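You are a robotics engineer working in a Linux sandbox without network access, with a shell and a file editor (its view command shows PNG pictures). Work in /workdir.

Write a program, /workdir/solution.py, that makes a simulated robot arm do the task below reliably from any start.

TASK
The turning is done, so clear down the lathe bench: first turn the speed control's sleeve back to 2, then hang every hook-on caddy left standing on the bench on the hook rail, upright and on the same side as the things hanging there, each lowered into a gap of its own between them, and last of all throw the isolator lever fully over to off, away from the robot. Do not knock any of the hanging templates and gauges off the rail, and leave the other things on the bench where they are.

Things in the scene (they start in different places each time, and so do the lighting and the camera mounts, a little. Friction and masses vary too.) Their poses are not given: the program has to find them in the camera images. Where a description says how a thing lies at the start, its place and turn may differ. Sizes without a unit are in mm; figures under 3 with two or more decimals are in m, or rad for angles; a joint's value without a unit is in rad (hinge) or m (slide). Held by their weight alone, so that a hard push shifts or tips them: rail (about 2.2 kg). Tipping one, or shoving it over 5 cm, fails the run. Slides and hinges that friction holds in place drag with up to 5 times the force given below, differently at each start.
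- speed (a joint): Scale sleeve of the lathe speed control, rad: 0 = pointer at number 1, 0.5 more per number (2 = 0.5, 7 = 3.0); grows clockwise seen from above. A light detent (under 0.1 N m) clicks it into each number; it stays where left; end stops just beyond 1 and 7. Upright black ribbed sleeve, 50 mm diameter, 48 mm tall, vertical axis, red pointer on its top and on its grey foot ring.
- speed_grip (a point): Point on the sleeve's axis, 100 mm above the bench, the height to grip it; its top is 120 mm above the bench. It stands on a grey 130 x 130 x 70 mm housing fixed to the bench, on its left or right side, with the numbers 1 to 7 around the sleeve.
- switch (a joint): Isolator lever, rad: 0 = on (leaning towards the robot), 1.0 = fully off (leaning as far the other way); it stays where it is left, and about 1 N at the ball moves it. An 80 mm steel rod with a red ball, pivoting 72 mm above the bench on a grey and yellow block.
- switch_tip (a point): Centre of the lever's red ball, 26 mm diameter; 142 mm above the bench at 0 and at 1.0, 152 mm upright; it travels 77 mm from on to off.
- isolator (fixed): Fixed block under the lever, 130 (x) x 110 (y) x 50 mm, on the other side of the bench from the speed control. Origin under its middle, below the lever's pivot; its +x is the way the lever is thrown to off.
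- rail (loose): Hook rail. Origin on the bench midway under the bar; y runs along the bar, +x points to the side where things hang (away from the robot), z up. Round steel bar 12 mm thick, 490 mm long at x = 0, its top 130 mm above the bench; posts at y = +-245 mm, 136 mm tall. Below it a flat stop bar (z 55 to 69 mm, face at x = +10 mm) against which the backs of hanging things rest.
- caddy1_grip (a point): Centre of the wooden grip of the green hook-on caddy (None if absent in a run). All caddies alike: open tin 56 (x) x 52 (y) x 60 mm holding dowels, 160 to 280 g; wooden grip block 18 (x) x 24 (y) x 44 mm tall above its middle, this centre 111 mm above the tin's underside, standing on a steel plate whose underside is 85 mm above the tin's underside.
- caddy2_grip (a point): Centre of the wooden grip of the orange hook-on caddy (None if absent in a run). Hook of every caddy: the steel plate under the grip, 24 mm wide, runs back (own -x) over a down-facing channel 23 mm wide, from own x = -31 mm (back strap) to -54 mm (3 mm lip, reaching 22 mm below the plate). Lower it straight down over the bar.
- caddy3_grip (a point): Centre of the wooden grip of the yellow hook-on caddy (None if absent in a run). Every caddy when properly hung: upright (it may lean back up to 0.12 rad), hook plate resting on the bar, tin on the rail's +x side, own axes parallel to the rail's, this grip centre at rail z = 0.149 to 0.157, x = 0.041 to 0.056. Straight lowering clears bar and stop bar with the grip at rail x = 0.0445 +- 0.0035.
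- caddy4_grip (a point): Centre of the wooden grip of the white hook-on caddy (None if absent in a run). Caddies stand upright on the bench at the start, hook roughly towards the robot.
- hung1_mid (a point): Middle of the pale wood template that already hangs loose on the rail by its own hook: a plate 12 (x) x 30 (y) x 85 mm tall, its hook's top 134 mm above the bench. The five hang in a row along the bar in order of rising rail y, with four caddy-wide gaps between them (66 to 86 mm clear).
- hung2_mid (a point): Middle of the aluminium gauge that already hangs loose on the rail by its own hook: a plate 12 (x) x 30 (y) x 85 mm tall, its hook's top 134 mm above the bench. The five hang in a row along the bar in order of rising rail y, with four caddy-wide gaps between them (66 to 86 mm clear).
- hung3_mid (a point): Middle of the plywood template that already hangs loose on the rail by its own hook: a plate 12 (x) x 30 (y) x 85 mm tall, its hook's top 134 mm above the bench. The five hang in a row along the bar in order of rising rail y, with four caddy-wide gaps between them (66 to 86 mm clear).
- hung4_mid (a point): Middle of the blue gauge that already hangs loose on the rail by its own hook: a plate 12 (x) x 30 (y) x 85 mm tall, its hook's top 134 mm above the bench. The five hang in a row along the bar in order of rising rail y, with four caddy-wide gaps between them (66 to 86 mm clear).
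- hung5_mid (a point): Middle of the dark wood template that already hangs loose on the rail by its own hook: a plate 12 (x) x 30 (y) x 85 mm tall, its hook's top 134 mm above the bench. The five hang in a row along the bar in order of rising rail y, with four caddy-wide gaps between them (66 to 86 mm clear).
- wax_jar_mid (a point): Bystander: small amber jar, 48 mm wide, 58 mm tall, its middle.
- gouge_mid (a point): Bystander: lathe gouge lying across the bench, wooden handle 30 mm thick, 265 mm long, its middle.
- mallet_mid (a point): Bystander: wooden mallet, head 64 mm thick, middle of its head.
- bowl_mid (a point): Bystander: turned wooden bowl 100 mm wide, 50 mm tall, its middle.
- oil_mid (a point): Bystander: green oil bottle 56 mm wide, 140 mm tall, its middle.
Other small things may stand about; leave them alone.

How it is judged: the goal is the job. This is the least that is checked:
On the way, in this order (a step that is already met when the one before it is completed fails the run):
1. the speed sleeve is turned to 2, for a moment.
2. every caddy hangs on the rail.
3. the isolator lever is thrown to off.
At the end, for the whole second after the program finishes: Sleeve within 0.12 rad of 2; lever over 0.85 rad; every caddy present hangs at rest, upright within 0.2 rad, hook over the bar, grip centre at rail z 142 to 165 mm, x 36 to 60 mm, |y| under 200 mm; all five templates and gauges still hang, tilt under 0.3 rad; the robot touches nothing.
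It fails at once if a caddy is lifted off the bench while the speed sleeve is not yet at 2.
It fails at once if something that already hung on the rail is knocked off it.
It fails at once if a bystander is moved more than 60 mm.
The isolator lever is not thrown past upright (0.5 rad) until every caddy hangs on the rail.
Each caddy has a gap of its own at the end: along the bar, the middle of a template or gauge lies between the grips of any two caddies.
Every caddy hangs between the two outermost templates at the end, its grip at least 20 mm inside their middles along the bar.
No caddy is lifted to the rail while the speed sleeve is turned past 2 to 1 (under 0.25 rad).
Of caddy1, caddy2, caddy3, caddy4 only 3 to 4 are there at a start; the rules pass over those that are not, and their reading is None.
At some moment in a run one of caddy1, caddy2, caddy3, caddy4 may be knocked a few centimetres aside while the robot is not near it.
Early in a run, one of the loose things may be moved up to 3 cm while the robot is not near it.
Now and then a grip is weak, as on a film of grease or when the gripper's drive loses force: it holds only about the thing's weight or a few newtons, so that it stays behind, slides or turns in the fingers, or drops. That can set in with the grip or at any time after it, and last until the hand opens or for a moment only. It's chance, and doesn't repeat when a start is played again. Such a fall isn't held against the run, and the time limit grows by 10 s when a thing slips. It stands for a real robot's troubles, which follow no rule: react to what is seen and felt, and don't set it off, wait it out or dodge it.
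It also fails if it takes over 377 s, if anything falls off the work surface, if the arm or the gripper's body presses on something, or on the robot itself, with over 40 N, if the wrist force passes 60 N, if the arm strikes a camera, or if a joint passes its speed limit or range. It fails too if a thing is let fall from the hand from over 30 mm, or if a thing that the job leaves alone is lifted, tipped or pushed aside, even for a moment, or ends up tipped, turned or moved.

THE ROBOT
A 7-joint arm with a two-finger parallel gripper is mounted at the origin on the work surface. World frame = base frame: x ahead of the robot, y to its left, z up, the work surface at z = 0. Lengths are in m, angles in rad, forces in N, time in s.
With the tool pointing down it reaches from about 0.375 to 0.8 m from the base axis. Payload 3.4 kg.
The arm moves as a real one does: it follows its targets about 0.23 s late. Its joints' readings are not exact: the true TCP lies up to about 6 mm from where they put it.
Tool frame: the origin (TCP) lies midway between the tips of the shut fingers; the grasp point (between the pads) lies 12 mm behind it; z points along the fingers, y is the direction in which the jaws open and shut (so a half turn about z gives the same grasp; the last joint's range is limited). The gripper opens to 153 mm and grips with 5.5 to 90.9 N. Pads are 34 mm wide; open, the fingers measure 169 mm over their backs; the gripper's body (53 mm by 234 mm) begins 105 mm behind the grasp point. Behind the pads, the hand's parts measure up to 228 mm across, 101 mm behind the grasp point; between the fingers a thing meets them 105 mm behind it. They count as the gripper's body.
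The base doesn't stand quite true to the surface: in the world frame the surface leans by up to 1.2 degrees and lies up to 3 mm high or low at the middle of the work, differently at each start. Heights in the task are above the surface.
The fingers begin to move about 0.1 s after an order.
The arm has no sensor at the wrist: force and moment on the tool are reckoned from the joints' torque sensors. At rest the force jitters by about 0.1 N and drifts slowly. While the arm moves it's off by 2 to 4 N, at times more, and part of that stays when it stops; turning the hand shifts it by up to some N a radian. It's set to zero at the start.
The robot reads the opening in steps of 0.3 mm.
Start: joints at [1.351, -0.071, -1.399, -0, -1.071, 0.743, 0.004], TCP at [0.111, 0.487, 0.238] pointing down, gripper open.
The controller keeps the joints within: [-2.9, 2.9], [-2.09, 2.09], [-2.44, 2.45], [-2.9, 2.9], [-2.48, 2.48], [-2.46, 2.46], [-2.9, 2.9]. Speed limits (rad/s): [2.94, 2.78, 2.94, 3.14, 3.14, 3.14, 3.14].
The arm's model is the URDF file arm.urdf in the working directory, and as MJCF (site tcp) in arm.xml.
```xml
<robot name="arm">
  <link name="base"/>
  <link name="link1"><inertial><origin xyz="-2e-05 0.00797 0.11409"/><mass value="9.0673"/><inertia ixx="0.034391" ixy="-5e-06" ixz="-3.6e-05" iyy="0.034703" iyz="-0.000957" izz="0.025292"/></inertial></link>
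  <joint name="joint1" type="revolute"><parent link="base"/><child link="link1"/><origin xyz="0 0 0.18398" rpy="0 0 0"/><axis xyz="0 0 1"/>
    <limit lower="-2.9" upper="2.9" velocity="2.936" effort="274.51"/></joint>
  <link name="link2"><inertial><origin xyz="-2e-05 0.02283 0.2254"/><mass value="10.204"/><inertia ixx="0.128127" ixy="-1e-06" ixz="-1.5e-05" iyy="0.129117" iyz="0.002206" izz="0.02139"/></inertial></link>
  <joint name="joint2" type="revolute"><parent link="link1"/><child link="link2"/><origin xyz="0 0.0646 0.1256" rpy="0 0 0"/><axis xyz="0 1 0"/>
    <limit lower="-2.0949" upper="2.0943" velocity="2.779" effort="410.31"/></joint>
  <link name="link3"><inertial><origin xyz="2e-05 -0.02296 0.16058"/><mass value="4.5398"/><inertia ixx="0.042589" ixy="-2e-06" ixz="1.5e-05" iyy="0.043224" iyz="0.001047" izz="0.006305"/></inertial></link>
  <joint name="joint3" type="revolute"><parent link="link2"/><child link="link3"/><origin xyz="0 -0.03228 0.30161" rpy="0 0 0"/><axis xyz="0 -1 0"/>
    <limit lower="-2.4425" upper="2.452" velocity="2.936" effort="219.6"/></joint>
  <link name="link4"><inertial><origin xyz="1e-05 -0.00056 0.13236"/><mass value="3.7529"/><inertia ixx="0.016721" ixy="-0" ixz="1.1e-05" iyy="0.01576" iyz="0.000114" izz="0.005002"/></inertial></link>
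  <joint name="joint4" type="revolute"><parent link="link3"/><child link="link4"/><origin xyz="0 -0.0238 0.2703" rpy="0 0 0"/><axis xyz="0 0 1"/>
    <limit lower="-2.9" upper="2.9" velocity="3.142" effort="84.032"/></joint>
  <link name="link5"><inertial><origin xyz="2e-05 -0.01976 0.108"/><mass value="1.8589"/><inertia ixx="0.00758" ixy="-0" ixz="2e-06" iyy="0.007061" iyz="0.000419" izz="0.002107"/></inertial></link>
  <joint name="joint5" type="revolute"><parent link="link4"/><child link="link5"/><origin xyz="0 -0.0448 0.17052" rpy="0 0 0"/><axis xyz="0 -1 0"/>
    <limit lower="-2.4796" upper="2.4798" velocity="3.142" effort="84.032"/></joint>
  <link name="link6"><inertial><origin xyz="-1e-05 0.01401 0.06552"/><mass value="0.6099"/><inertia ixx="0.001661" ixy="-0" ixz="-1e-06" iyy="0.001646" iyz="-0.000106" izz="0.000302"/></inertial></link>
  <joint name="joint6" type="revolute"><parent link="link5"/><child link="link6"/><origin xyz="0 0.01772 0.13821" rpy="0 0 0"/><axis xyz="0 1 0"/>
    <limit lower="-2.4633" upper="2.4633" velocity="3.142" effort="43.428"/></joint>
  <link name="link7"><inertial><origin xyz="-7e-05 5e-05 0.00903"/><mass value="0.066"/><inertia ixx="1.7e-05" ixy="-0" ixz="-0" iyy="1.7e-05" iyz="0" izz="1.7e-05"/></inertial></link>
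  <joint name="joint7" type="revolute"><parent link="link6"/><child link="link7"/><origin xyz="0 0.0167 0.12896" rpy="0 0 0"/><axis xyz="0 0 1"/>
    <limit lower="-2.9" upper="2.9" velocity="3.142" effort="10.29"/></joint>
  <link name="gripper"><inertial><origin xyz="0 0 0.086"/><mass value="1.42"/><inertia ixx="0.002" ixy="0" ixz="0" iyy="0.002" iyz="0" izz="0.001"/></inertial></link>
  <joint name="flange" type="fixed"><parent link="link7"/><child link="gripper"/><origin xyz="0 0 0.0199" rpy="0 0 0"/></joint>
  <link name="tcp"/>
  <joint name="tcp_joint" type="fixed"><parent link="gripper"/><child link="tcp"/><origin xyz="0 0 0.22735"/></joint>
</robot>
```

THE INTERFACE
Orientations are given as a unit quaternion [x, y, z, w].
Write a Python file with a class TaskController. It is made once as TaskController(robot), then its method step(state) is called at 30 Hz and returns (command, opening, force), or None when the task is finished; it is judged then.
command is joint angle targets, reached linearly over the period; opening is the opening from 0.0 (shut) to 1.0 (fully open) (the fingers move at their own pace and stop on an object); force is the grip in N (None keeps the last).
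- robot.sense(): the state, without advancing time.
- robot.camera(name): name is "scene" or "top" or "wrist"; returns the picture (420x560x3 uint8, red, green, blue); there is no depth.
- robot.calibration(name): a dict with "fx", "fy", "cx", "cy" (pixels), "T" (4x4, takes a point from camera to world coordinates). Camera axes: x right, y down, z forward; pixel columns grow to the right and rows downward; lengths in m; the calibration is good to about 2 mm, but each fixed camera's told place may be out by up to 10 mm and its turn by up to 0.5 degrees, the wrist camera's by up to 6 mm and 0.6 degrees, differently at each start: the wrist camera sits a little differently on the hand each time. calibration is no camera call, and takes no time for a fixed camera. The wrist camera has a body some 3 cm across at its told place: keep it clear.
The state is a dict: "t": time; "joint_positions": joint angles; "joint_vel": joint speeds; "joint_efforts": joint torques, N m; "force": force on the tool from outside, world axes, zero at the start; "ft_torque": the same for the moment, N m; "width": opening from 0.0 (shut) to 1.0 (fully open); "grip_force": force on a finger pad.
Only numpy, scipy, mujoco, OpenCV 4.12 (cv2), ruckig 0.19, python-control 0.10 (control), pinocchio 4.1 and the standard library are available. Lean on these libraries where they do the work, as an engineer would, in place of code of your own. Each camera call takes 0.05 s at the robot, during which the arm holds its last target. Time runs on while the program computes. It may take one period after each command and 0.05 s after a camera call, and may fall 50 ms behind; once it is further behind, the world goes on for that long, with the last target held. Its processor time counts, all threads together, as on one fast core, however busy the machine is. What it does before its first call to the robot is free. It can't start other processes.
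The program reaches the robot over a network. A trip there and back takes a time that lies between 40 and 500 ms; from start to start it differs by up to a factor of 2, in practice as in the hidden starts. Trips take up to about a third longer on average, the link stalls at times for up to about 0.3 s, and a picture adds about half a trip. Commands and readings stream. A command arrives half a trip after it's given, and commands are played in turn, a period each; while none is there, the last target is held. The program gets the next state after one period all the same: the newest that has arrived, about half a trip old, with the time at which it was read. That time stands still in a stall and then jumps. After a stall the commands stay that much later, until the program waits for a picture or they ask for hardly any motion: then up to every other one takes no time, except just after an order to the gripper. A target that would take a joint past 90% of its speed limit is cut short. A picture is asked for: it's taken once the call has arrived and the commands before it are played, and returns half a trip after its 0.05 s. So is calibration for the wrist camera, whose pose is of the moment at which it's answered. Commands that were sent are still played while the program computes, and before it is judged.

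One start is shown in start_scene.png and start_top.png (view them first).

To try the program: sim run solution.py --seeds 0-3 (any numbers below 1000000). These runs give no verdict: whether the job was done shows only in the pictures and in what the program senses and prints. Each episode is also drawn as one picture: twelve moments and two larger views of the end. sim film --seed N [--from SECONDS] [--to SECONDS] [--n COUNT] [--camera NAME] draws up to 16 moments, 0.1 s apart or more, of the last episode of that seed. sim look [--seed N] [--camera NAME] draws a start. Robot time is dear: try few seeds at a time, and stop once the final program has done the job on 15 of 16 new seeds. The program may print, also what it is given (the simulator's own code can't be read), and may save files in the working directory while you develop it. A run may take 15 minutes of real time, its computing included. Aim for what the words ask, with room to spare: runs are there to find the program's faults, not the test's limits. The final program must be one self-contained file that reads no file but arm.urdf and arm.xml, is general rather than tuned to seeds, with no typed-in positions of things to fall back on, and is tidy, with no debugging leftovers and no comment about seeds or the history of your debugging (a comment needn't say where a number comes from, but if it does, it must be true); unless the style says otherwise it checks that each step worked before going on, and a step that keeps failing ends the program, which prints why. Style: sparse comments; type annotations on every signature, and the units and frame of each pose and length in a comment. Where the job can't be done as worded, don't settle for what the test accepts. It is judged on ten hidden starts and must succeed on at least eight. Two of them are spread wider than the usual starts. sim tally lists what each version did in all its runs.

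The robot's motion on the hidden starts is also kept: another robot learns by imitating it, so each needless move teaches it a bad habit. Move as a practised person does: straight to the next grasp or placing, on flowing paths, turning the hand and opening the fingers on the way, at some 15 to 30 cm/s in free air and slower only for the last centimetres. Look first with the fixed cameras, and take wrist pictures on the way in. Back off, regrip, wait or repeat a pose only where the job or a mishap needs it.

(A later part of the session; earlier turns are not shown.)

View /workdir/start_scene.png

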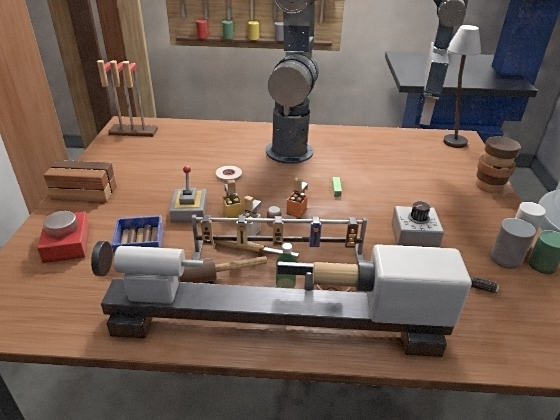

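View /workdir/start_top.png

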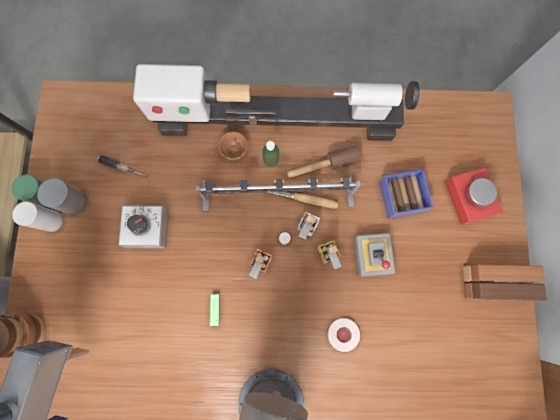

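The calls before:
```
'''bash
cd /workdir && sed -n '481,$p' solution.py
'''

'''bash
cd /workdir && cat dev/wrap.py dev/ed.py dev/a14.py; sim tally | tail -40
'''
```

```text
FULL_OPENING = 0.153  # m
TRAVEL = 0.28  # m/s
TURN_RATE = 1.6  # rad/s
DOWN = np.diag([-1.0, 1.0, -1.0, 1.0])  # the tool pointing down, with its camera towards +x


def tool_pose(place: Array) -> Array:
    """The tool's pose at a place: TCP x, y, z (m), heading, tilts about x and y (rad), all world."""
    return nudge(np.r_[place[:3], place[4:], 0]) @ pose_of((0, 0, 0), place[3]) @ DOWN


def place_of(tool: Array, heading: float) -> Array:
    """The place (see tool_pose) of a tool pose, with the heading nearest to the given one (rad)."""
    tilt = Rotation.align_vectors([tool[:3, 2]], [[0, 0, -1]])[0]
    level = tilt.as_matrix().T @ tool[:3, :3] @ DOWN[:3, :3]
    return np.r_[tool[:3, 3], heading + wrap(yaw_of(level) - heading), tilt.as_rotvec()[:2]]


def upright(position: Sequence[float], heading: float) -> Array:
    """The place of the tool pointing down with its TCP at position (m, world)."""
    return np.r_[position, heading, 0, 0]


def raised(place: Array, z: float) -> Array:
    """place with its TCP at height z (m, world)."""
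    return np.r_[place[:2], z, place[3:]]


def track(start: Array, goal: Array, share: Array) -> Array:
    """Places at the given shares of the way: straight, but bowed out where that passes near the base."""
    line = start + np.outer(share, goal - start)
    radii = np.linalg.norm(np.linspace(start[:2], goal[:2], 21), axis=1)
    middle = (start[:2] + goal[:2]) / 2
    bow = 1.2 * max(min(0.42, radii[0], radii[-1]) - radii.min(), 0) * middle / np.linalg.norm(middle)
    line[:, :2] += np.outer(4 * share * (1 - share), bow)
    return line


@dataclass
class Leg:
    """One stroke of a movement; it starts when the one before has blend (m) left to go."""
    goal: Array  # a place, see tool_pose
    speed: float = TRAVEL  # m/s
    blend: float = 0.0
    opening: float | None = None  # m, ordered on the way
    arch: float = 0.0  # m, rise above the straight line at half way

    def shares(self, start: Array) -> Array:
        """Share of the way done in each period, on a jerk-limited profile."""
        length = max(np.linalg.norm(np.diff(track(start, self.goal, np.linspace(0, 1, 9))[:, :3], axis=0), axis=1).sum(), 1e-4)
        turn = max(np.linalg.norm(self.goal[3:] - start[3:]), 1e-3)
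        limits = ruckig.InputParameter(1)
        limits.current_position, limits.target_position = [0.0], [1.0]
        limits.max_velocity = [min(self.speed / length, TURN_RATE / turn)]
        limits.max_acceleration = [min(0.8 / length, 4.0 / turn)]
        limits.max_jerk = [min(4.0 / length, 20.0 / turn)]
        profile = ruckig.Trajectory(1)
        ruckig.Ruckig(1).calculate(limits, profile)
        count = int(np.ceil(profile.duration / PERIOD))
        return np.array([profile.at_time(profile.duration * (i + 1) / count)[0][0] for i in range(count)])


class Arm:
    """Kinematics and the commands that are being sent."""

    def __init__(self) -> None:
        beside = Path(__file__).with_name("arm.xml")
        self.model = mujoco.MjModel.from_xml_path(str(beside if beside.exists() else "arm.xml"))
        self.data = mujoco.MjData(self.model)
        self.state: dict = {}
        self.joints = np.zeros(7)  # rad
        self.place = np.zeros(6)  # see tool_pose
        self.opening = FULL_OPENING  # m
        self.force = 20.0  # N

    def start(self, state: dict) -> None:
        self.state, self.joints = state, np.array(state["joint_positions"])
        self.place = place_of(self.forward(self.joints), self.joints[0] - self.joints[6])

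    @property
    def width(self) -> float:
        """Opening of the fingers as last read (m)."""
        return self.state["width"] * FULL_OPENING

    @property
    def tool(self) -> Array:
        """The tool's pose as last read."""
        return self.forward(self.state["joint_positions"])

    @property
    def arrived(self) -> bool:
        return bool(np.linalg.norm(self.tool[:3, 3] - self.place[:3]) < 0.0015
                    and abs(self.state["joint_positions"] - self.joints).max() < 0.01)

    @property
    def empty(self) -> bool:
        """Whether the fingers have shut past the width of a caddy's grip."""
        return self.width < 0.012

    @property
    def firm(self) -> bool:
        """Whether the pads are felt to press with the force ordered."""
        return self.state["grip_force"] > 0.6 * self.force

    def forward(self, joints: Array) -> Array:
        """The tool's pose at joint angles (rad)."""
        self.data.qpos[:] = joints
        mujoco.mj_kinematics(self.model, self.data)
        tool = np.eye(4)
        tool[:3, :3], tool[:3, 3] = self.data.site_xmat[0].reshape(3, 3), self.data.site_xpos[0]
        return tool

    def skeleton(self) -> Array:
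        """Where the arm's joints are as commanded (m, world)."""
        self.forward(self.joints)
        return self.data.xpos[1:].copy()

    def aim(self, place: Array) -> None:
        """Command a place; the spare freedom keeps the forearm unrolled and the wrist evenly bent."""
        goal, joints, jacobian = tool_pose(place), self.joints.copy(), np.zeros((6, 7))
        ease = min(float(np.linalg.norm(place - self.place)) * 10, 0.05)
        for _ in range(3):
            tool = self.forward(joints)
            mujoco.mj_comPos(self.model, self.data)
            mujoco.mj_jacSite(self.model, self.data, jacobian[:3], jacobian[3:], 0)
            error = np.r_[goal[:3, 3] - tool[:3, 3], cv2.Rodrigues(goal[:3, :3] @ tool[:3, :3].T)[0].ravel()]
            inverse = jacobian.T @ np.linalg.inv(jacobian @ jacobian.T + 1e-5 * np.eye(6))
            bend = -0.3 * (joints[4] + joints[5] + 0.33)
            relax = ease * np.array([0, 0, 0, -joints[3], bend, bend, 0])
            joints += inverse @ (error - jacobian @ relax) + relax
        low, high = self.model.jnt_range.T
        if (joints < low + 0.02).any() or (joints > high - 0.02).any() or abs(joints - self.joints).max() > 0.09:
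            raise Failure(f"the arm cannot reach {place[:3].round(3)}")
        self.joints, self.place = joints, place

    def hold(self, seconds: float, until: Callable[[], bool] = lambda: False) -> Steps:
        """Stay put; returns whether the condition came true in time."""
        for _ in range(round(seconds / PERIOD)):
            if until():
                return True
            yield
        return until()

    def move(self, *legs: Leg, unless: Callable[[], bool] = lambda: False) -> Steps:
        """Run the legs as one flowing movement; returns False if the condition made it brake early."""
        path, start, left, openings = self.place[None], self.place, np.zeros(1), {}
        for leg in legs:
            shares = leg.shares(start)
            stroke = track(start, leg.goal, shares) - start
            stroke[:, 2] += 4 * shares * (1 - shares) * leg.arch
            overlap = min(int((left[:-1] < leg.blend).sum()), len(stroke) - 1)
            path = np.vstack([path, np.tile(path[-1], (len(stroke) - overlap, 1))])
            path[-len(stroke):] += stroke
            if leg.opening is not None:
                openings[len(path) - len(stroke) + max(overlap, len(stroke) // 3)] = leg.opening
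            left = (1 - shares) * np.linalg.norm(leg.goal[:3] - start[:3])
            start = leg.goal
        velocity = np.zeros(6)
        for i, place in enumerate(path[1:], 1):
            if unless():
                for share in (0.8, 0.6, 0.4, 0.2):
                    self.aim(self.place + share * velocity)
                    yield
                return False
            velocity = place - self.place
            self.opening = openings.get(i, self.opening)
            self.aim(place)
            yield
        return True

    def pushed(self, limit: float) -> Callable[[], bool]:
        """A test for the force on the tool having changed by more than limit (N) since now."""
        rest = np.array(self.state["force"])
        return lambda: bool(np.linalg.norm(self.state["force"] - rest) > limit)

    def close(self, width: float, force: float) -> Steps:
        """Grip with force (N); returns whether the fingers press on a thing about width (m) wide."""
        self.force = force
        for self.opening in width + np.arange(0.008, -0.003, -0.002):
            yield
        self.opening = 0.0
        yield from self.hold(1.5, lambda: self.width < width + 0.004 and (self.firm or self.width < width - 0.005))
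        return self.firm and abs(self.width - width) < 0.005

    def release(self, width: float) -> Steps:
        """Open the fingers to width (m) and wait until they are seen to part."""
        before, self.opening = self.width, width
        if not (yield from self.hold(2.0, lambda: self.width > min(before + 0.004, width - 0.002))):
            raise Failure("the fingers do not open")


def heading_for(yaw: float, now: float, stops: Sequence[tuple[Array, float]]) -> float:
    """The heading yaw + k half turns (rad) nearest to now that the last joint allows at every stop.

    A stop is a position (m, world) and the further turn (rad) that the hand has made by then.
    """
    options = yaw + np.pi * np.arange(-3, 4)
    strain = [max(abs(np.arctan2(p[1], p[0]) - heading - turn) for p, turn in stops) for heading in options]
    return float(options[np.argmin(abs(options - now) + 100 * np.maximum(np.array(strain) - 2.65, 0))])


# ---------------------------------------------------------------- the job

TRIES = 4
SPEED_TWO = 0.5  # rad
HOVER = 0.2  # m above the bench: the fingertips clear everything on it
GRIP_HEIGHT = 0.098  # m, TCP above a held caddy's underside
GRIP_OPENING = 0.046  # m
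CLEARANCE = 0.026  # m, under a carried caddy
NO_ROOM = -0.002  # m, an overlap with a bystander beyond what the cameras can be out by


def hung_pose(y: float, lean: float) -> Array:
    """A caddy's pose (rail frame) with its hook over the bar at y (m), its tin swung out by lean (rad)."""
    return pose_of((0, y, 0.131), 0, -lean) @ pose_of((0.0427, 0, -0.085))


class TaskController:
    def __init__(self, robot: Any) -> None:
        cv2.setNumThreads(1)
        self.robot, self.arm, self.bench = robot, Arm(), Bench()
        self.mount = np.eye(4)  # wrist camera in the tool frame
        self.lens: dict = {}  # the wrist camera's calibration
        self.housing = self.isolator = self.rail = np.eye(4)
        self.hooks = np.zeros(5)  # m, rail y of the templates
        self.standing: list[Array] = []  # poses of the caddies still on the bench
        self.filled: dict[int, Array] = {}  # gap: pose (rail frame) of the caddy that hangs in it
        self.snags = [0] * 4  # how often a caddy has caught in each gap
        self.crowders: dict[str, Array] = {}  # centres (m, rail x and y) of bystanders near the gaps
        self.count = 0  # caddies in the scene
        self.mishaps = 0
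        self.top_error = np.eye(4)  # from where the top camera places things to where the hand finds them
        self.steps = self.run()

    def step(self, state: dict) -> tuple[Array, float, float] | None:
        self.arm.state = state
        try:
            next(self.steps)
        except StopIteration:
            print("Done: speed at 2, caddies hung, isolator off.")
            return None
        except Failure as failure:
            print(f"Stopped: {failure}.")
            return None
        return self.arm.joints.copy(), self.arm.opening / FULL_OPENING, self.arm.force

    def run(self) -> Steps:
        self.arm.start(self.arm.state)
        speed = self.survey()
        yield from self.set_speed(speed)
        for _ in range(2 * TRIES):
            yield from self.hang_all()
            yield from self.fly_to(self.lever_place(0, 0.01, HOVER), 0.0)
            self.take_stock()
            if len(self.filled) + len(self.standing) < self.count:  # the arm may be hiding one
                yield from self.fly_to(upright(apply(self.housing, (0, 0, HOVER)), self.arm.place[3]), GRIP_OPENING)
                yield from self.arm.hold(0.3)
                self.take_stock()
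            if not self.standing or not self.open_gaps():
                break
        if self.standing and not self.open_gaps():
            near = " or the ".join(self.crowders) or "clutter by the rail"
            raise Failure(f"no free gap is left that takes a caddy without pushing the {near}; the isolator stays on")
        if self.standing or len(self.filled) < self.count:
            raise Failure("not every caddy could be hung, so the isolator stays on")
        yield from self.throw_lever()

    # ---- looking

    def top_view(self) -> View:
        calibration = self.robot.calibration("top")
        return View(self.robot.camera("top"), calibration, self.top_error @ calibration["T"])

    def look(self) -> Steps:
        """Let the arm catch up with its targets, then take a wrist picture."""
        yield from self.arm.hold(0.5, lambda: self.arm.arrived)
        image = self.robot.camera("wrist")
        yield
        tool = self.arm.tool
        view = View(image, self.lens, tool @ self.mount)
        view.hide(hand_shape(self.arm.width), tool)
        return view

    def survey(self) -> float:
        """Find everything in the top picture and true up the wrist camera; returns the speed setting (rad)."""
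        self.lens = self.robot.calibration("wrist")
        told = np.linalg.inv(self.arm.tool) @ self.lens["T"]
        self.mount = wrist_mount(self.robot.camera("wrist"), self.lens, told, self.arm.width)
        view = self.top_view()

        def locate(name: str, shape: Shape, cues: list[Cue], yaws: Array, reach: Sequence[float]) -> Array:
            pose, score = view.find(shape, cues, WORK_AREA, reach, yaws, 0.005, ON_BENCH, 2)[0]
            if score < GLIMPSE:
                raise Failure(f"the top camera does not show the {name}")
            return pose

        self.isolator = locate("isolator", ISOLATOR, ISOLATOR_CUES, np.arange(-1.2, 1.3, 0.15), WORK_REACH)
        view.hide(ISOLATOR_TOP, self.isolator)
        self.housing = locate("speed control", HOUSING, HOUSING_CUES, np.arange(-0.75, 0.8, 0.1), WORK_REACH)
        self.rail = locate("rail", rail_shape([]), RAIL_CUES, np.arange(-0.6, 0.61, 0.03), (0.3, 0.3))
        self.hooks = find_hooks(view, self.rail)
        self.crowders = find_crowders(view, self.rail)
        speed = read_speed(view, self.housing)
        view.hide(HOUSING_TOP, self.housing)
        view.hide(rail_shape(self.hooks), self.rail)
        self.standing = find_caddies(view, np.arange(-1.6, 1.7, 0.2))
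        self.count = max(len(self.standing), 3)
        return 2.5 if speed is None else speed

    def take_stock(self) -> None:
        """Sort the caddies that the top camera shows into hung and standing."""
        view = self.top_view()
        view.hide_rods(self.arm.skeleton(), 0.075)
        view.hide(hand_shape(self.arm.opening), tool_pose(self.arm.place))
        rail = view.find(rail_shape(self.hooks), RAIL_CUES, pose_of((*self.rail[:2, 3], 0), yaw_of(self.rail)),
< truncated lines 316-342 >
...] + above), 0.2), Leg(goal, 0.15, 0.03), unless=bumped))

    # ---- step 1: the speed sleeve

    def set_speed(self, speed: float) -> Steps:
        arm, guess = self.arm, self.housing
        turn = float(np.clip(speed - SPEED_TWO, 0.5, 2.5))
        bearing = np.arctan2(guess[1, 3], guess[0, 3])
        heading = float(np.clip(np.pi / 2 - turn, bearing - 2.2, bearing + 2.2 - turn))
        yield from self.fly_to(upright(apply(guess, (0, 0, HOVER - 0.01)), heading), 0.076)
        for attempt in range(TRIES):
            view = yield from self.look()
            housing, score = view.find(HOUSING, HOUSING_CUES, guess, (0.05, 0.05), np.arange(-0.2, 0.21, 0.05),
                                       0.002, CLOSE_UP)[0]
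            speed = read_speed(view, face_numbers(view, housing)) if score > GLIMPSE else None
            if speed is not None:
                break
        else:
            raise Failure("the wrist camera does not show the speed sleeve")
        self.housing = face_numbers(view, housing)
        self.bench.note(housing, 0.0015)
        self.top_error = pose_of((*(housing[:2, 3] - guess[:2, 3]), 0))
        self.isolator, self.rail = self.top_error @ self.isolator, self.top_error @ self.rail
        self.standing = [self.top_error @ caddy for caddy in self.standing]

        if not (yield from self.reach_down(upright(apply(housing, (0, 0, 0.092)), heading), 0.045)):
            raise Failure("the hand bumped into the speed control")
        for attempt in range(TRIES):
            turn = speed - SPEED_TWO
            strain = arm.joints[6] - turn
            if abs(strain) > 2.8:
                yield from arm.move(Leg(arm.place + [0, 0, 0, strain - np.sign(strain) * 2.7, 0, 0]))
            jammed = arm.pushed(40.0)
            if (yield from arm.close(0.05, 30.0)):
                yield from arm.move(Leg(arm.place + [0, 0, 0, turn, 0, 0]), unless=jammed)
            speed = read_speed((yield from self.look()), self.housing)
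            yield from arm.release(0.072)
            if speed is None or abs(speed - SPEED_TWO) > 0.07:  # let go, the detent may click it either way
                speed = read_speed((yield from self.look()), self.housing)
            if speed is None:
                raise Failure("the sleeve's pointer cannot be seen")
            if abs(speed - SPEED_TWO) <= 0.07:
                return
        raise Failure(f"the speed sleeve stays at {speed:.2f} rad")

    # ---- step 2: the caddies

    def seat(self, gap: int) -> tuple[Array, float]:
        """Where a caddy should hang in a gap (0 to 3; pose in the rail frame), and its room (m) to bystanders."""
        low, high = self.hooks[gap:gap + 2]
        play = max((high - low) / 2 - 0.0445, 0)  # m either way, with 3.5 mm left to a template
        to_rail = np.linalg.inv(self.rail)
        things = [(centre[None], CROWDERS[name][0], -1.0) for name, centre in self.crowders.items()]
        things.append((apply(to_rail @ self.housing, HOUSING.points)[:, :2], 0.003, -1.0))
        things.append((apply(to_rail @ self.isolator, ISOLATOR.points)[:, :2], 0.002, 0.0))  # low enough to hang on
        best = (np.inf, 0.0, 0.0, 0.0)
        for lean, shift in product((0.04, 0.015), np.linspace(-play, play, 11)):
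            y = (low + high) / 2 + shift
            tin = (0.012, y - 0.026), (0.0707 + 0.085 * lean, y + 0.026)  # m, corners of its footprint (rail frame)
            room = min(max(np.linalg.norm(points - np.clip(points, *tin), axis=1).min() - radius, floor)
                       for points, radius, floor in things)
            best = min(best, (0.1 * abs(shift) - 0.03 * lean - min(room, 0.008), y, lean, room))
        return hung_pose(best[1], best[2]), best[3]

    def open_gaps(self) -> list[int]:
        return [gap for gap in range(4) if gap not in self.filled and self.snags[gap] < 3 and self.seat(gap)[1] > NO_ROOM]

    def next_job(self) -> tuple[int, int]:
        """The caddy and gap that begin the shortest round; caddies on the hanging side go first."""
        seats = {gap: self.seat(gap) for gap in self.open_gaps()}
        on_rail = [(np.linalg.inv(self.rail) @ caddy)[:2, 3] for caddy in self.standing]
        in_the_way = [x > 0 and abs(y) < 0.28 for x, y in on_rail]
        hand, count = tool_pose(self.arm.place), min(len(self.standing), len(seats))

        def cost(plan: tuple) -> float:
            stops = [hand] + [pose for i, gap in zip(*plan) for pose in (self.standing[i], self.rail @ seats[gap][0])]
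            legs = np.array([apart(a, b) for a, b in zip(stops, stops[1:] + [self.isolator])])
            awkward = sum(self.snags[gap] + 100 * max(0.015 - seats[gap][1], 0) for gap in plan[1])
            return legs.sum() + 0.5 * legs[1::2].sum() + awkward - 10 * in_the_way[plan[0][0]]

        order, gaps = min(product(permutations(range(len(self.standing)), count), permutations(seats, count)), key=cost)
        return order[0], gaps[0]

    def hang_all(self) -> Steps:
        """Hang the standing caddies; ends early when track of one is lost."""
        while self.standing and self.open_gaps():
            index, gap = self.next_job()
            caddy = self.standing.pop(index)
            for _ in range(TRIES):
                caddy = yield from self.find_caddy(caddy, gap)
                if caddy is None:
                    print("A caddy is not where it was expected.")
                    return
                hold = yield from self.pick(caddy, gap)
                if hold is not None:
                    break
                print("The grip on a caddy did not hold.")
            else:
                raise Failure("a caddy cannot be gripped")
            if not (yield from self.hang(hold, gap, caddy)):
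                return

    def grip_place(self, caddy: Array, gap: int, height: float) -> Array:
        """The hand's place at height (m) over a caddy's underside, with the jaws along the caddy's x."""
        stops = [(caddy[:3, 3], 0.0), ((self.rail @ self.seat(gap)[0])[:3, 3], wrap(yaw_of(self.rail) - yaw_of(caddy)))]
        return upright(apply(caddy, (0, 0, height)), heading_for(yaw_of(caddy) + np.pi / 2, self.arm.place[3], stops))

    def find_caddy(self, guess: Array, gap: int) -> Steps:
        """Hover over the caddy expected at guess; returns its pose, or None."""
        for _ in range(3):
            guess = self.bench.under(guess)
            yield from self.fly_to(self.grip_place(guess, gap, HOVER), GRIP_OPENING)
            view = yield from self.look()
            for other in [self.bench.under(pose) for pose in self.standing] + [self.rail @ pose for pose in self.filled.values()]:
                view.hide(CADDY, other)
            for reach, yaws in ((0.05, np.arange(-0.5, 0.51, 0.1)), (0.12, np.arange(-3.1, 3.1, 0.15))):
                caddy, score = view.find(CADDY, CADDY_CUES, guess, (reach, reach), yaws, 0.002, CLOSE_UP, 2, 0.1)[0]
                if score > GLIMPSE:
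                    break
            else:
                return None
            if apart(caddy, guess) < 0.045 and abs(wrap(yaw_of(caddy) - yaw_of(guess))) < 0.7:
                self.bench.note(caddy, 0.002)
                return caddy
            guess = caddy
        return None

    def pick(self, caddy: Array, gap: int) -> Steps:
        """Grip the caddy at the given pose; returns its pose in the tool frame, or None."""
        arm = self.arm
        if (yield from self.reach_down(self.grip_place(caddy, gap, GRIP_HEIGHT), 0.055)):
            if (yield from arm.close(0.018, 20.0)):
                return np.linalg.inv(tool_pose(arm.place)) @ pose_of(arm.place[:3] - (0, 0, GRIP_HEIGHT), yaw_of(caddy))
        yield from arm.release(GRIP_OPENING)
        return None

    def carry_height(self, goal: Array) -> float:
        """Height (m, world) of the TCP for carrying a caddy to goal (a place)."""
        route = track(self.arm.place, goal, np.linspace(0, 1, 30))[:, :2]
        tops = [apply(self.rail @ pose, (0, 0, 0.13)) for pose in self.filled.values()]
        tops.append(apply(self.bench.under(self.isolator), ball_place(0) + (0, 0, 0.013)))
        heights = [top[2] for top in tops if np.linalg.norm(route - top[:2], axis=1).min() < 0.07]
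        heights += [self.bench.under(tool_pose(place))[2, 3] + 0.138 for place in (self.arm.place, goal)]
        return max(heights) + CLEARANCE + GRIP_HEIGHT

    def see_rail(self, view: View, hold: Array) -> Array | None:
        """Update the rail from a wrist picture; returns the held caddy's pose in the tool frame."""
        tool = self.arm.tool
        caddy, support = view.fit(CADDY, tool @ hold, IN_HAND, (5, 3, 2, 2))
        if support < 0.55:
            slips = product(np.arange(0, -0.04, -0.008), (0, -0.006, 0.006), (0, -0.1, 0.1))
            caddy, support = max((view.fit(CADDY, tool @ hold @ nudge(np.array([0, y, z, roll, 0, 0])), IN_HAND)
                                  for z, y, roll in slips), key=lambda item: item[1])
        view.hide(CADDY, caddy)
        for pose in self.filled.values():
            view.hide(CADDY, self.rail @ pose)
        found = refit_rail(view, self.rail, self.hooks, self.bench)
        if found is None or support < 0.4:
            return None
        self.rail, self.hooks = found
        self.bench.note(self.rail, 0.003)
        self.crowders.update(find_crowders(view, self.rail))
        return np.linalg.inv(tool) @ caddy

    def set_down(self, place: Array) -> Steps:
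        """Put the held caddy back at the place where it was gripped, holding it lightly enough to slide."""
        arm = self.arm
        level = [Leg(raised(place, arm.place[2]))] if np.linalg.norm(arm.place[:2] - place[:2]) > 0.001 else []
        arm.force = 7.0
        yield from arm.move(*level, Leg(raised(place, place[2] + 0.002), 0.12, 0.003))
        yield from arm.hold(0.3)
        yield from arm.release(GRIP_OPENING)

    def hang(self, hold: Array, gap: int, origin: Array) -> Steps:
        """Carry the caddy, held at hold (tool frame) and lifted from origin, to a gap and lower it in.

        Returns False if it was dropped on the way, so that its whereabouts are unknown.
        """
        arm, start = self.arm, self.arm.place
        heading = start[3] + wrap(yaw_of(self.rail) - yaw_of(origin))

        def seated() -> Array:
            return place_of(self.rail @ self.seat(gap)[0] @ np.linalg.inv(hold), heading)

        def at_start() -> bool:
            return bool(np.linalg.norm(arm.place[:2] - start[:2]) < 0.02)

        z = self.carry_height(seated())
        carried = yield from arm.move(Leg(raised(start, z)), Leg(raised(seated(), z), blend=0.045),
                                      unless=lambda: arm.empty or (at_start() and not arm.firm))
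        if not carried and apart(arm.tool, origin) < 0.03:
            print("A caddy slipped as it was lifted.")
            if not arm.empty:
                yield from self.set_down(start)
            self.standing.append(origin)
            return self.forgive()
        while not arm.empty and gap in self.open_gaps():
            view = yield from self.look()
            seen = None if arm.empty else self.see_rail(view, hold)
            if seen is None:
                self.snags[gap] += not arm.empty
                continue
            hold = seen
            if gap in self.open_gaps() and (yield from self.lower(gap, seated())):
                self.filled[gap] = self.seat(gap)[0]
                return True
        if arm.empty:
            print("A caddy fell out of the fingers.")
            return False
        print("A gap has no room for the caddy.")
        yield from self.set_down(start)
        self.standing.append(origin)
        return self.forgive()

    def forgive(self) -> bool:
        """Count a caddy that had to be left on the bench for another try."""
        self.mishaps += 1
        if self.mishaps > 2 * TRIES:
            raise Failure("the caddies keep slipping or catching")
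        return True

    def lower(self, gap: int, goal: Array) -> Steps:
        """Lower the held caddy into a gap until the hand is at goal (a place) and let go; False if it catches."""
        arm, top, pushed = self.arm, raised(goal, self.arm.place[2]), self.arm.pushed(9.0)

        def caught() -> bool:
            return pushed() and arm.tool[2, 3] > goal[2] + 0.008

        arm.force = 12.0  # light enough to slide if the caddy lands early
        if (yield from arm.move(Leg(top, 0.15), Leg(raised(goal, goal[2] + 0.026), 0.15, 0.005), Leg(goal, 0.05, 0.008),
                                unless=lambda: caught() or arm.empty)):
            yield from arm.hold(1.0, lambda: caught() or arm.tool[2, 3] < goal[2] + 0.007)
            if not caught() and not arm.empty:
                yield from arm.release(0.04)
                return True
        if not arm.empty:
            print("A caddy caught on the way down.")
            self.snags[gap] += 1
        yield from arm.move(Leg(top, 0.15))
        return False

    # ---- step 3: the isolator

    def lever_place(self, angle: float, slack: float, z: float) -> Array:
        """Place of the shut fingers slack (m) short of the ball at a lever angle (rad), z (m) over the bench."""
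        position = apply(self.isolator, (ball_place(angle)[0] - 0.0195 - slack, 0, z))
        return upright(position, heading_for(yaw_of(self.isolator) + np.pi / 2, self.arm.place[3], [(position, 0.0)]))

    def throw_lever(self) -> Steps:
        arm = self.arm
        if apart(tool_pose(arm.place), self.isolator) > 0.1:
            yield from self.fly_to(self.lever_place(0, 0.01, HOVER), 0.0)
        view = yield from self.look()
        self.isolator, score = view.find(ISOLATOR, ISOLATOR_CUES, self.bench.under(self.isolator), (0.05, 0.05),
                                         np.arange(-0.2, 0.21, 0.05), 0.002, CLOSE_UP)[0]
        if score < GLIMPSE:
            raise Failure("the wrist camera does not show the isolator")
        for attempt in range(TRIES):
            if attempt:
                yield from arm.move(Leg(self.lever_place(0, 0.01, HOVER)))
            # The fingers rise with the ball as it swings up and rolls on them; a level push would jam it.
            yield from arm.move(Leg(self.lever_place(0, 0.009, 0.165), 0.2),
                                Leg(self.lever_place(0, 0.009, 0.121), 0.15, 0.025),
                                Leg(self.lever_place(0, 0.002, 0.121), 0.05, 0.006),
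                                Leg(self.lever_place(1, -0.0005 - 0.002 * attempt, 0.134), 0.07, 0.003, arch=0.011),
                                unless=arm.pushed(25.0))
            yield from arm.hold(0.15)
            yield from arm.move(Leg(self.lever_place(1, 0.018, HOVER - 0.015), 0.2))
            angle = read_lever((yield from self.look()), self.isolator)
            if angle is not None and angle > 0.92:
                return
        raise Failure("the isolator lever does not stay at off")
```

```text
import sys,pickle,time,os,numpy as np,cv2
sys.path.insert(0,'/workdir')
import solution as S
from scipy.spatial.transform import Rotation
np.set_printoptions(precision=3,suppress=True,linewidth=200)
EXTRA=False
_rl=S.read_lever;_rs=S.read_speed
def rl(*a): r=_rl(*a);print('lever',r);return r
def rs(*a): r=_rs(*a);print('dial',r and round(r,3));return r
S.read_lever=rl;S.read_speed=rs
def xyz(T): return np.r_[(T[:3,3]*1e3).round(1),Rotation.from_matrix(T[:3,:3]).as_euler('ZYX')].round(3)
class Rob:
    def __init__(s,r,c): s.r=r;s.c=c
    def camera(s,n):
        im=s.r.camera(n);c=s.c
        c.pics.append(dict(cam=n,im=im,q=c.arm.joints.copy(),t=c.arm.state['t'],w=c.arm.width,tag=c.tag,rail=c.rail.copy(),hooks=c.hooks.copy(),filled=dict(c.filled),mount=c.mount.copy(),i=len(c.log)));return im
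    def calibration(s,n): k=s.r.calibration(n);s.c.cal[n]=k;return k
class TaskController(S.TaskController):
    def __init__(s,robot):
        s.pics=[];s.log=[];s.cal={};s.tag='start';s.notes=[];super().__init__(Rob(robot,s))
        rel=s.arm.release
        def release(w):
            if EXTRA and s.tag=='hang':
                s.tag='seated';yield from s.look();s.tag='hang'
            yield from rel(w)
        s.arm.release=release
    def say(s,*a): print(f"{s.arm.state['t']:.1f}",*a)
    def set_speed(s,sp):
        s.tag='speed';yield from super().set_speed(sp);s.say('speed',round(sp,2),xyz(s.housing),s.top_error[:2,3])
    def find_caddy(s,g,gap):
        s.tag='pick';h=yield from super().find_caddy(g,gap);s.say('found',xyz(g)[[0,1,3]],'->',None if h is None else xyz(h));return h
    def hang(s,h,gap,o):
        s.tag='hang';r=yield from super().hang(h,gap,o);s.say('hang',gap,r,'room',round(s.seat(gap)[1]*1e3,1));return r
    def see_rail(s,v,h):
        s.pics[-1]['hold0']=h;s.pics[-1]['q']=s.arm.state['joint_positions'];r=super().see_rail(v,h)
        if r is None: s.say('see_rail failed');return r
        s.pics[-1].update(hold=r,rail1=s.rail.copy(),hooks1=s.hooks.copy());s.say(' inhand',xyz(np.linalg.inv(h)@r),'rail',xyz(s.rail),(s.hooks*1e3).round(1),s.crowders);return r
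    def take_stock(s):
        s.tag='stock';super().take_stock();s.say('stock',{k:xyz(v)[[0,1,3]] for k,v in s.filled.items()},[xyz(p) for p in s.standing]);s.tag='lever'
    def step(s,st):
        try: r=super().step(st)
        except Exception:
            import traceback;print(traceback.format_exc());r=None
        s.log.append(dict(st,qc=s.arm.joints.copy(),op=s.arm.opening,tag=s.tag,place=s.arm.place.copy()))
        if r is None:
            top=[p['im'] for p in s.pics if p['cam']=='top'][0];name=f'/workdir/dev/data/run_{time.time_ns()%10**13//1000}.pkl'
            pickle.dump(dict(log=s.log,pics=s.pics,cal=s.cal,iso=s.isolator,housing=s.housing),open(name,'wb'));print(name)
        return r
class Ed:
    def __init__(s,f='/workdir/solution.py'): s.f=f;s.s=open(f).read()
    def rep(s,a,b):
        assert s.s.count(a)==1,(s.s.count(a),a);s.s=s.s.replace(a,b)
    def between(s,a,b,new):
        i=s.s.index(a);j=s.s.index(b,i);s.s=s.s[:i]+new+s.s[j:]
    def save(s): open(s.f,'w').write(s.s)
from dbg import *
import solution as S
# stock pictures: margins and arm mask
out=[]
for f in sorted(glob.glob('data/run_1[23]????????.pkl')):
    d=pickle.load(open(f,'rb'))
    for p in d['pics']:
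        if p['tag']!='stock': continue
        class R:
            camera=lambda s,n:p['im'];calibration=lambda s,n:d['cal']['top']
        c=TaskController(R());c.arm.start(dict(joint_positions=p['q'],width=0));c.arm.opening=0;c.rail=p['rail'];c.hooks=p['hooks'];c.isolator=d['iso'];c.housing=d['housing'];c.filled=dict(p['filled'])
        sc=[];of=View.find
        def ff(s,*a): r=of(s,*a);sc.append([round(x[1],2) for x in r[:2]]);ff.v=s;return r
        View.find=ff;t=time.process_time();c.take_stock();t=time.process_time()-t;View.find=of
        print(f,list(p['filled']),list(c.filled),len(c.standing),sc,round(t,2));out.append((p['im'][:,:,::-1]*(.45+.55*ff.v.free[...,None])).astype(np.uint8))
mont(out,4,'m1.png')
# reach
Q=np.array([1.351,-0.071,-1.399,0,-1.071,0.743,0.004])
for tgt in [(.76,.2,.3),(.8,.2,.3),(.82,.2,.27),(.8,.2,.14),(.33,0,.1),(.3,0,.26),(.2,-.5,.2),(.6,.55,.2)]:
    a=Arm();a.start(dict(joint_positions=Q));q=[]
    try:
        for _ in a.move(Leg(upright((.5,0,.25),1.5))): pass
        for _ in a.move(Leg(upright(tgt,1.5))): q.append(a.joints)
        print(tgt,a.joints.round(2),(a.forward(a.joints)[:3,3]-tgt).round(4),abs(np.diff(q,axis=0)).max()*30)
    except Failure as e: print(tgt,e)
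d=pickle.load(open(sorted(glob.glob('data/p0_*'))[0],'rb'));mont([cv2.resize(d['top'][60:160,115:235,::-1],None,fx=6,fy=6),cv2.resize(d['scene'][230:330,360:480,::-1],None,fx=6,fy=6)],2,'m2.png')
version 1, dev/probe0.py: 2 runs, on seeds 0-1; peak wrist force 0 N, highest fall 0 mm, largest shift of a thing to be left alone 0 mm
version 2, dev/probe1.py: 1 runs, on seeds 1; peak wrist force 2 N, highest fall 0 mm, largest shift of a thing to be left alone 0 mm
version 3, dev/wrap.py: 1 runs, on seeds 1; peak wrist force 24 N, highest fall 0 mm, largest shift of a thing to be left alone 0 mm
version 4, dev/wrap.py: 4 runs, on seeds 2-5; peak wrist force 50 N, highest fall 0 mm, largest shift of a thing to be left alone 9 mm
version 5, dev/wrap.py: 8 runs, on seeds 4-7,17,24,90,113; peak wrist force 34 N, highest fall 0 mm, largest shift of a thing to be left alone 7 mm
The program as it stands hasn't run.
```

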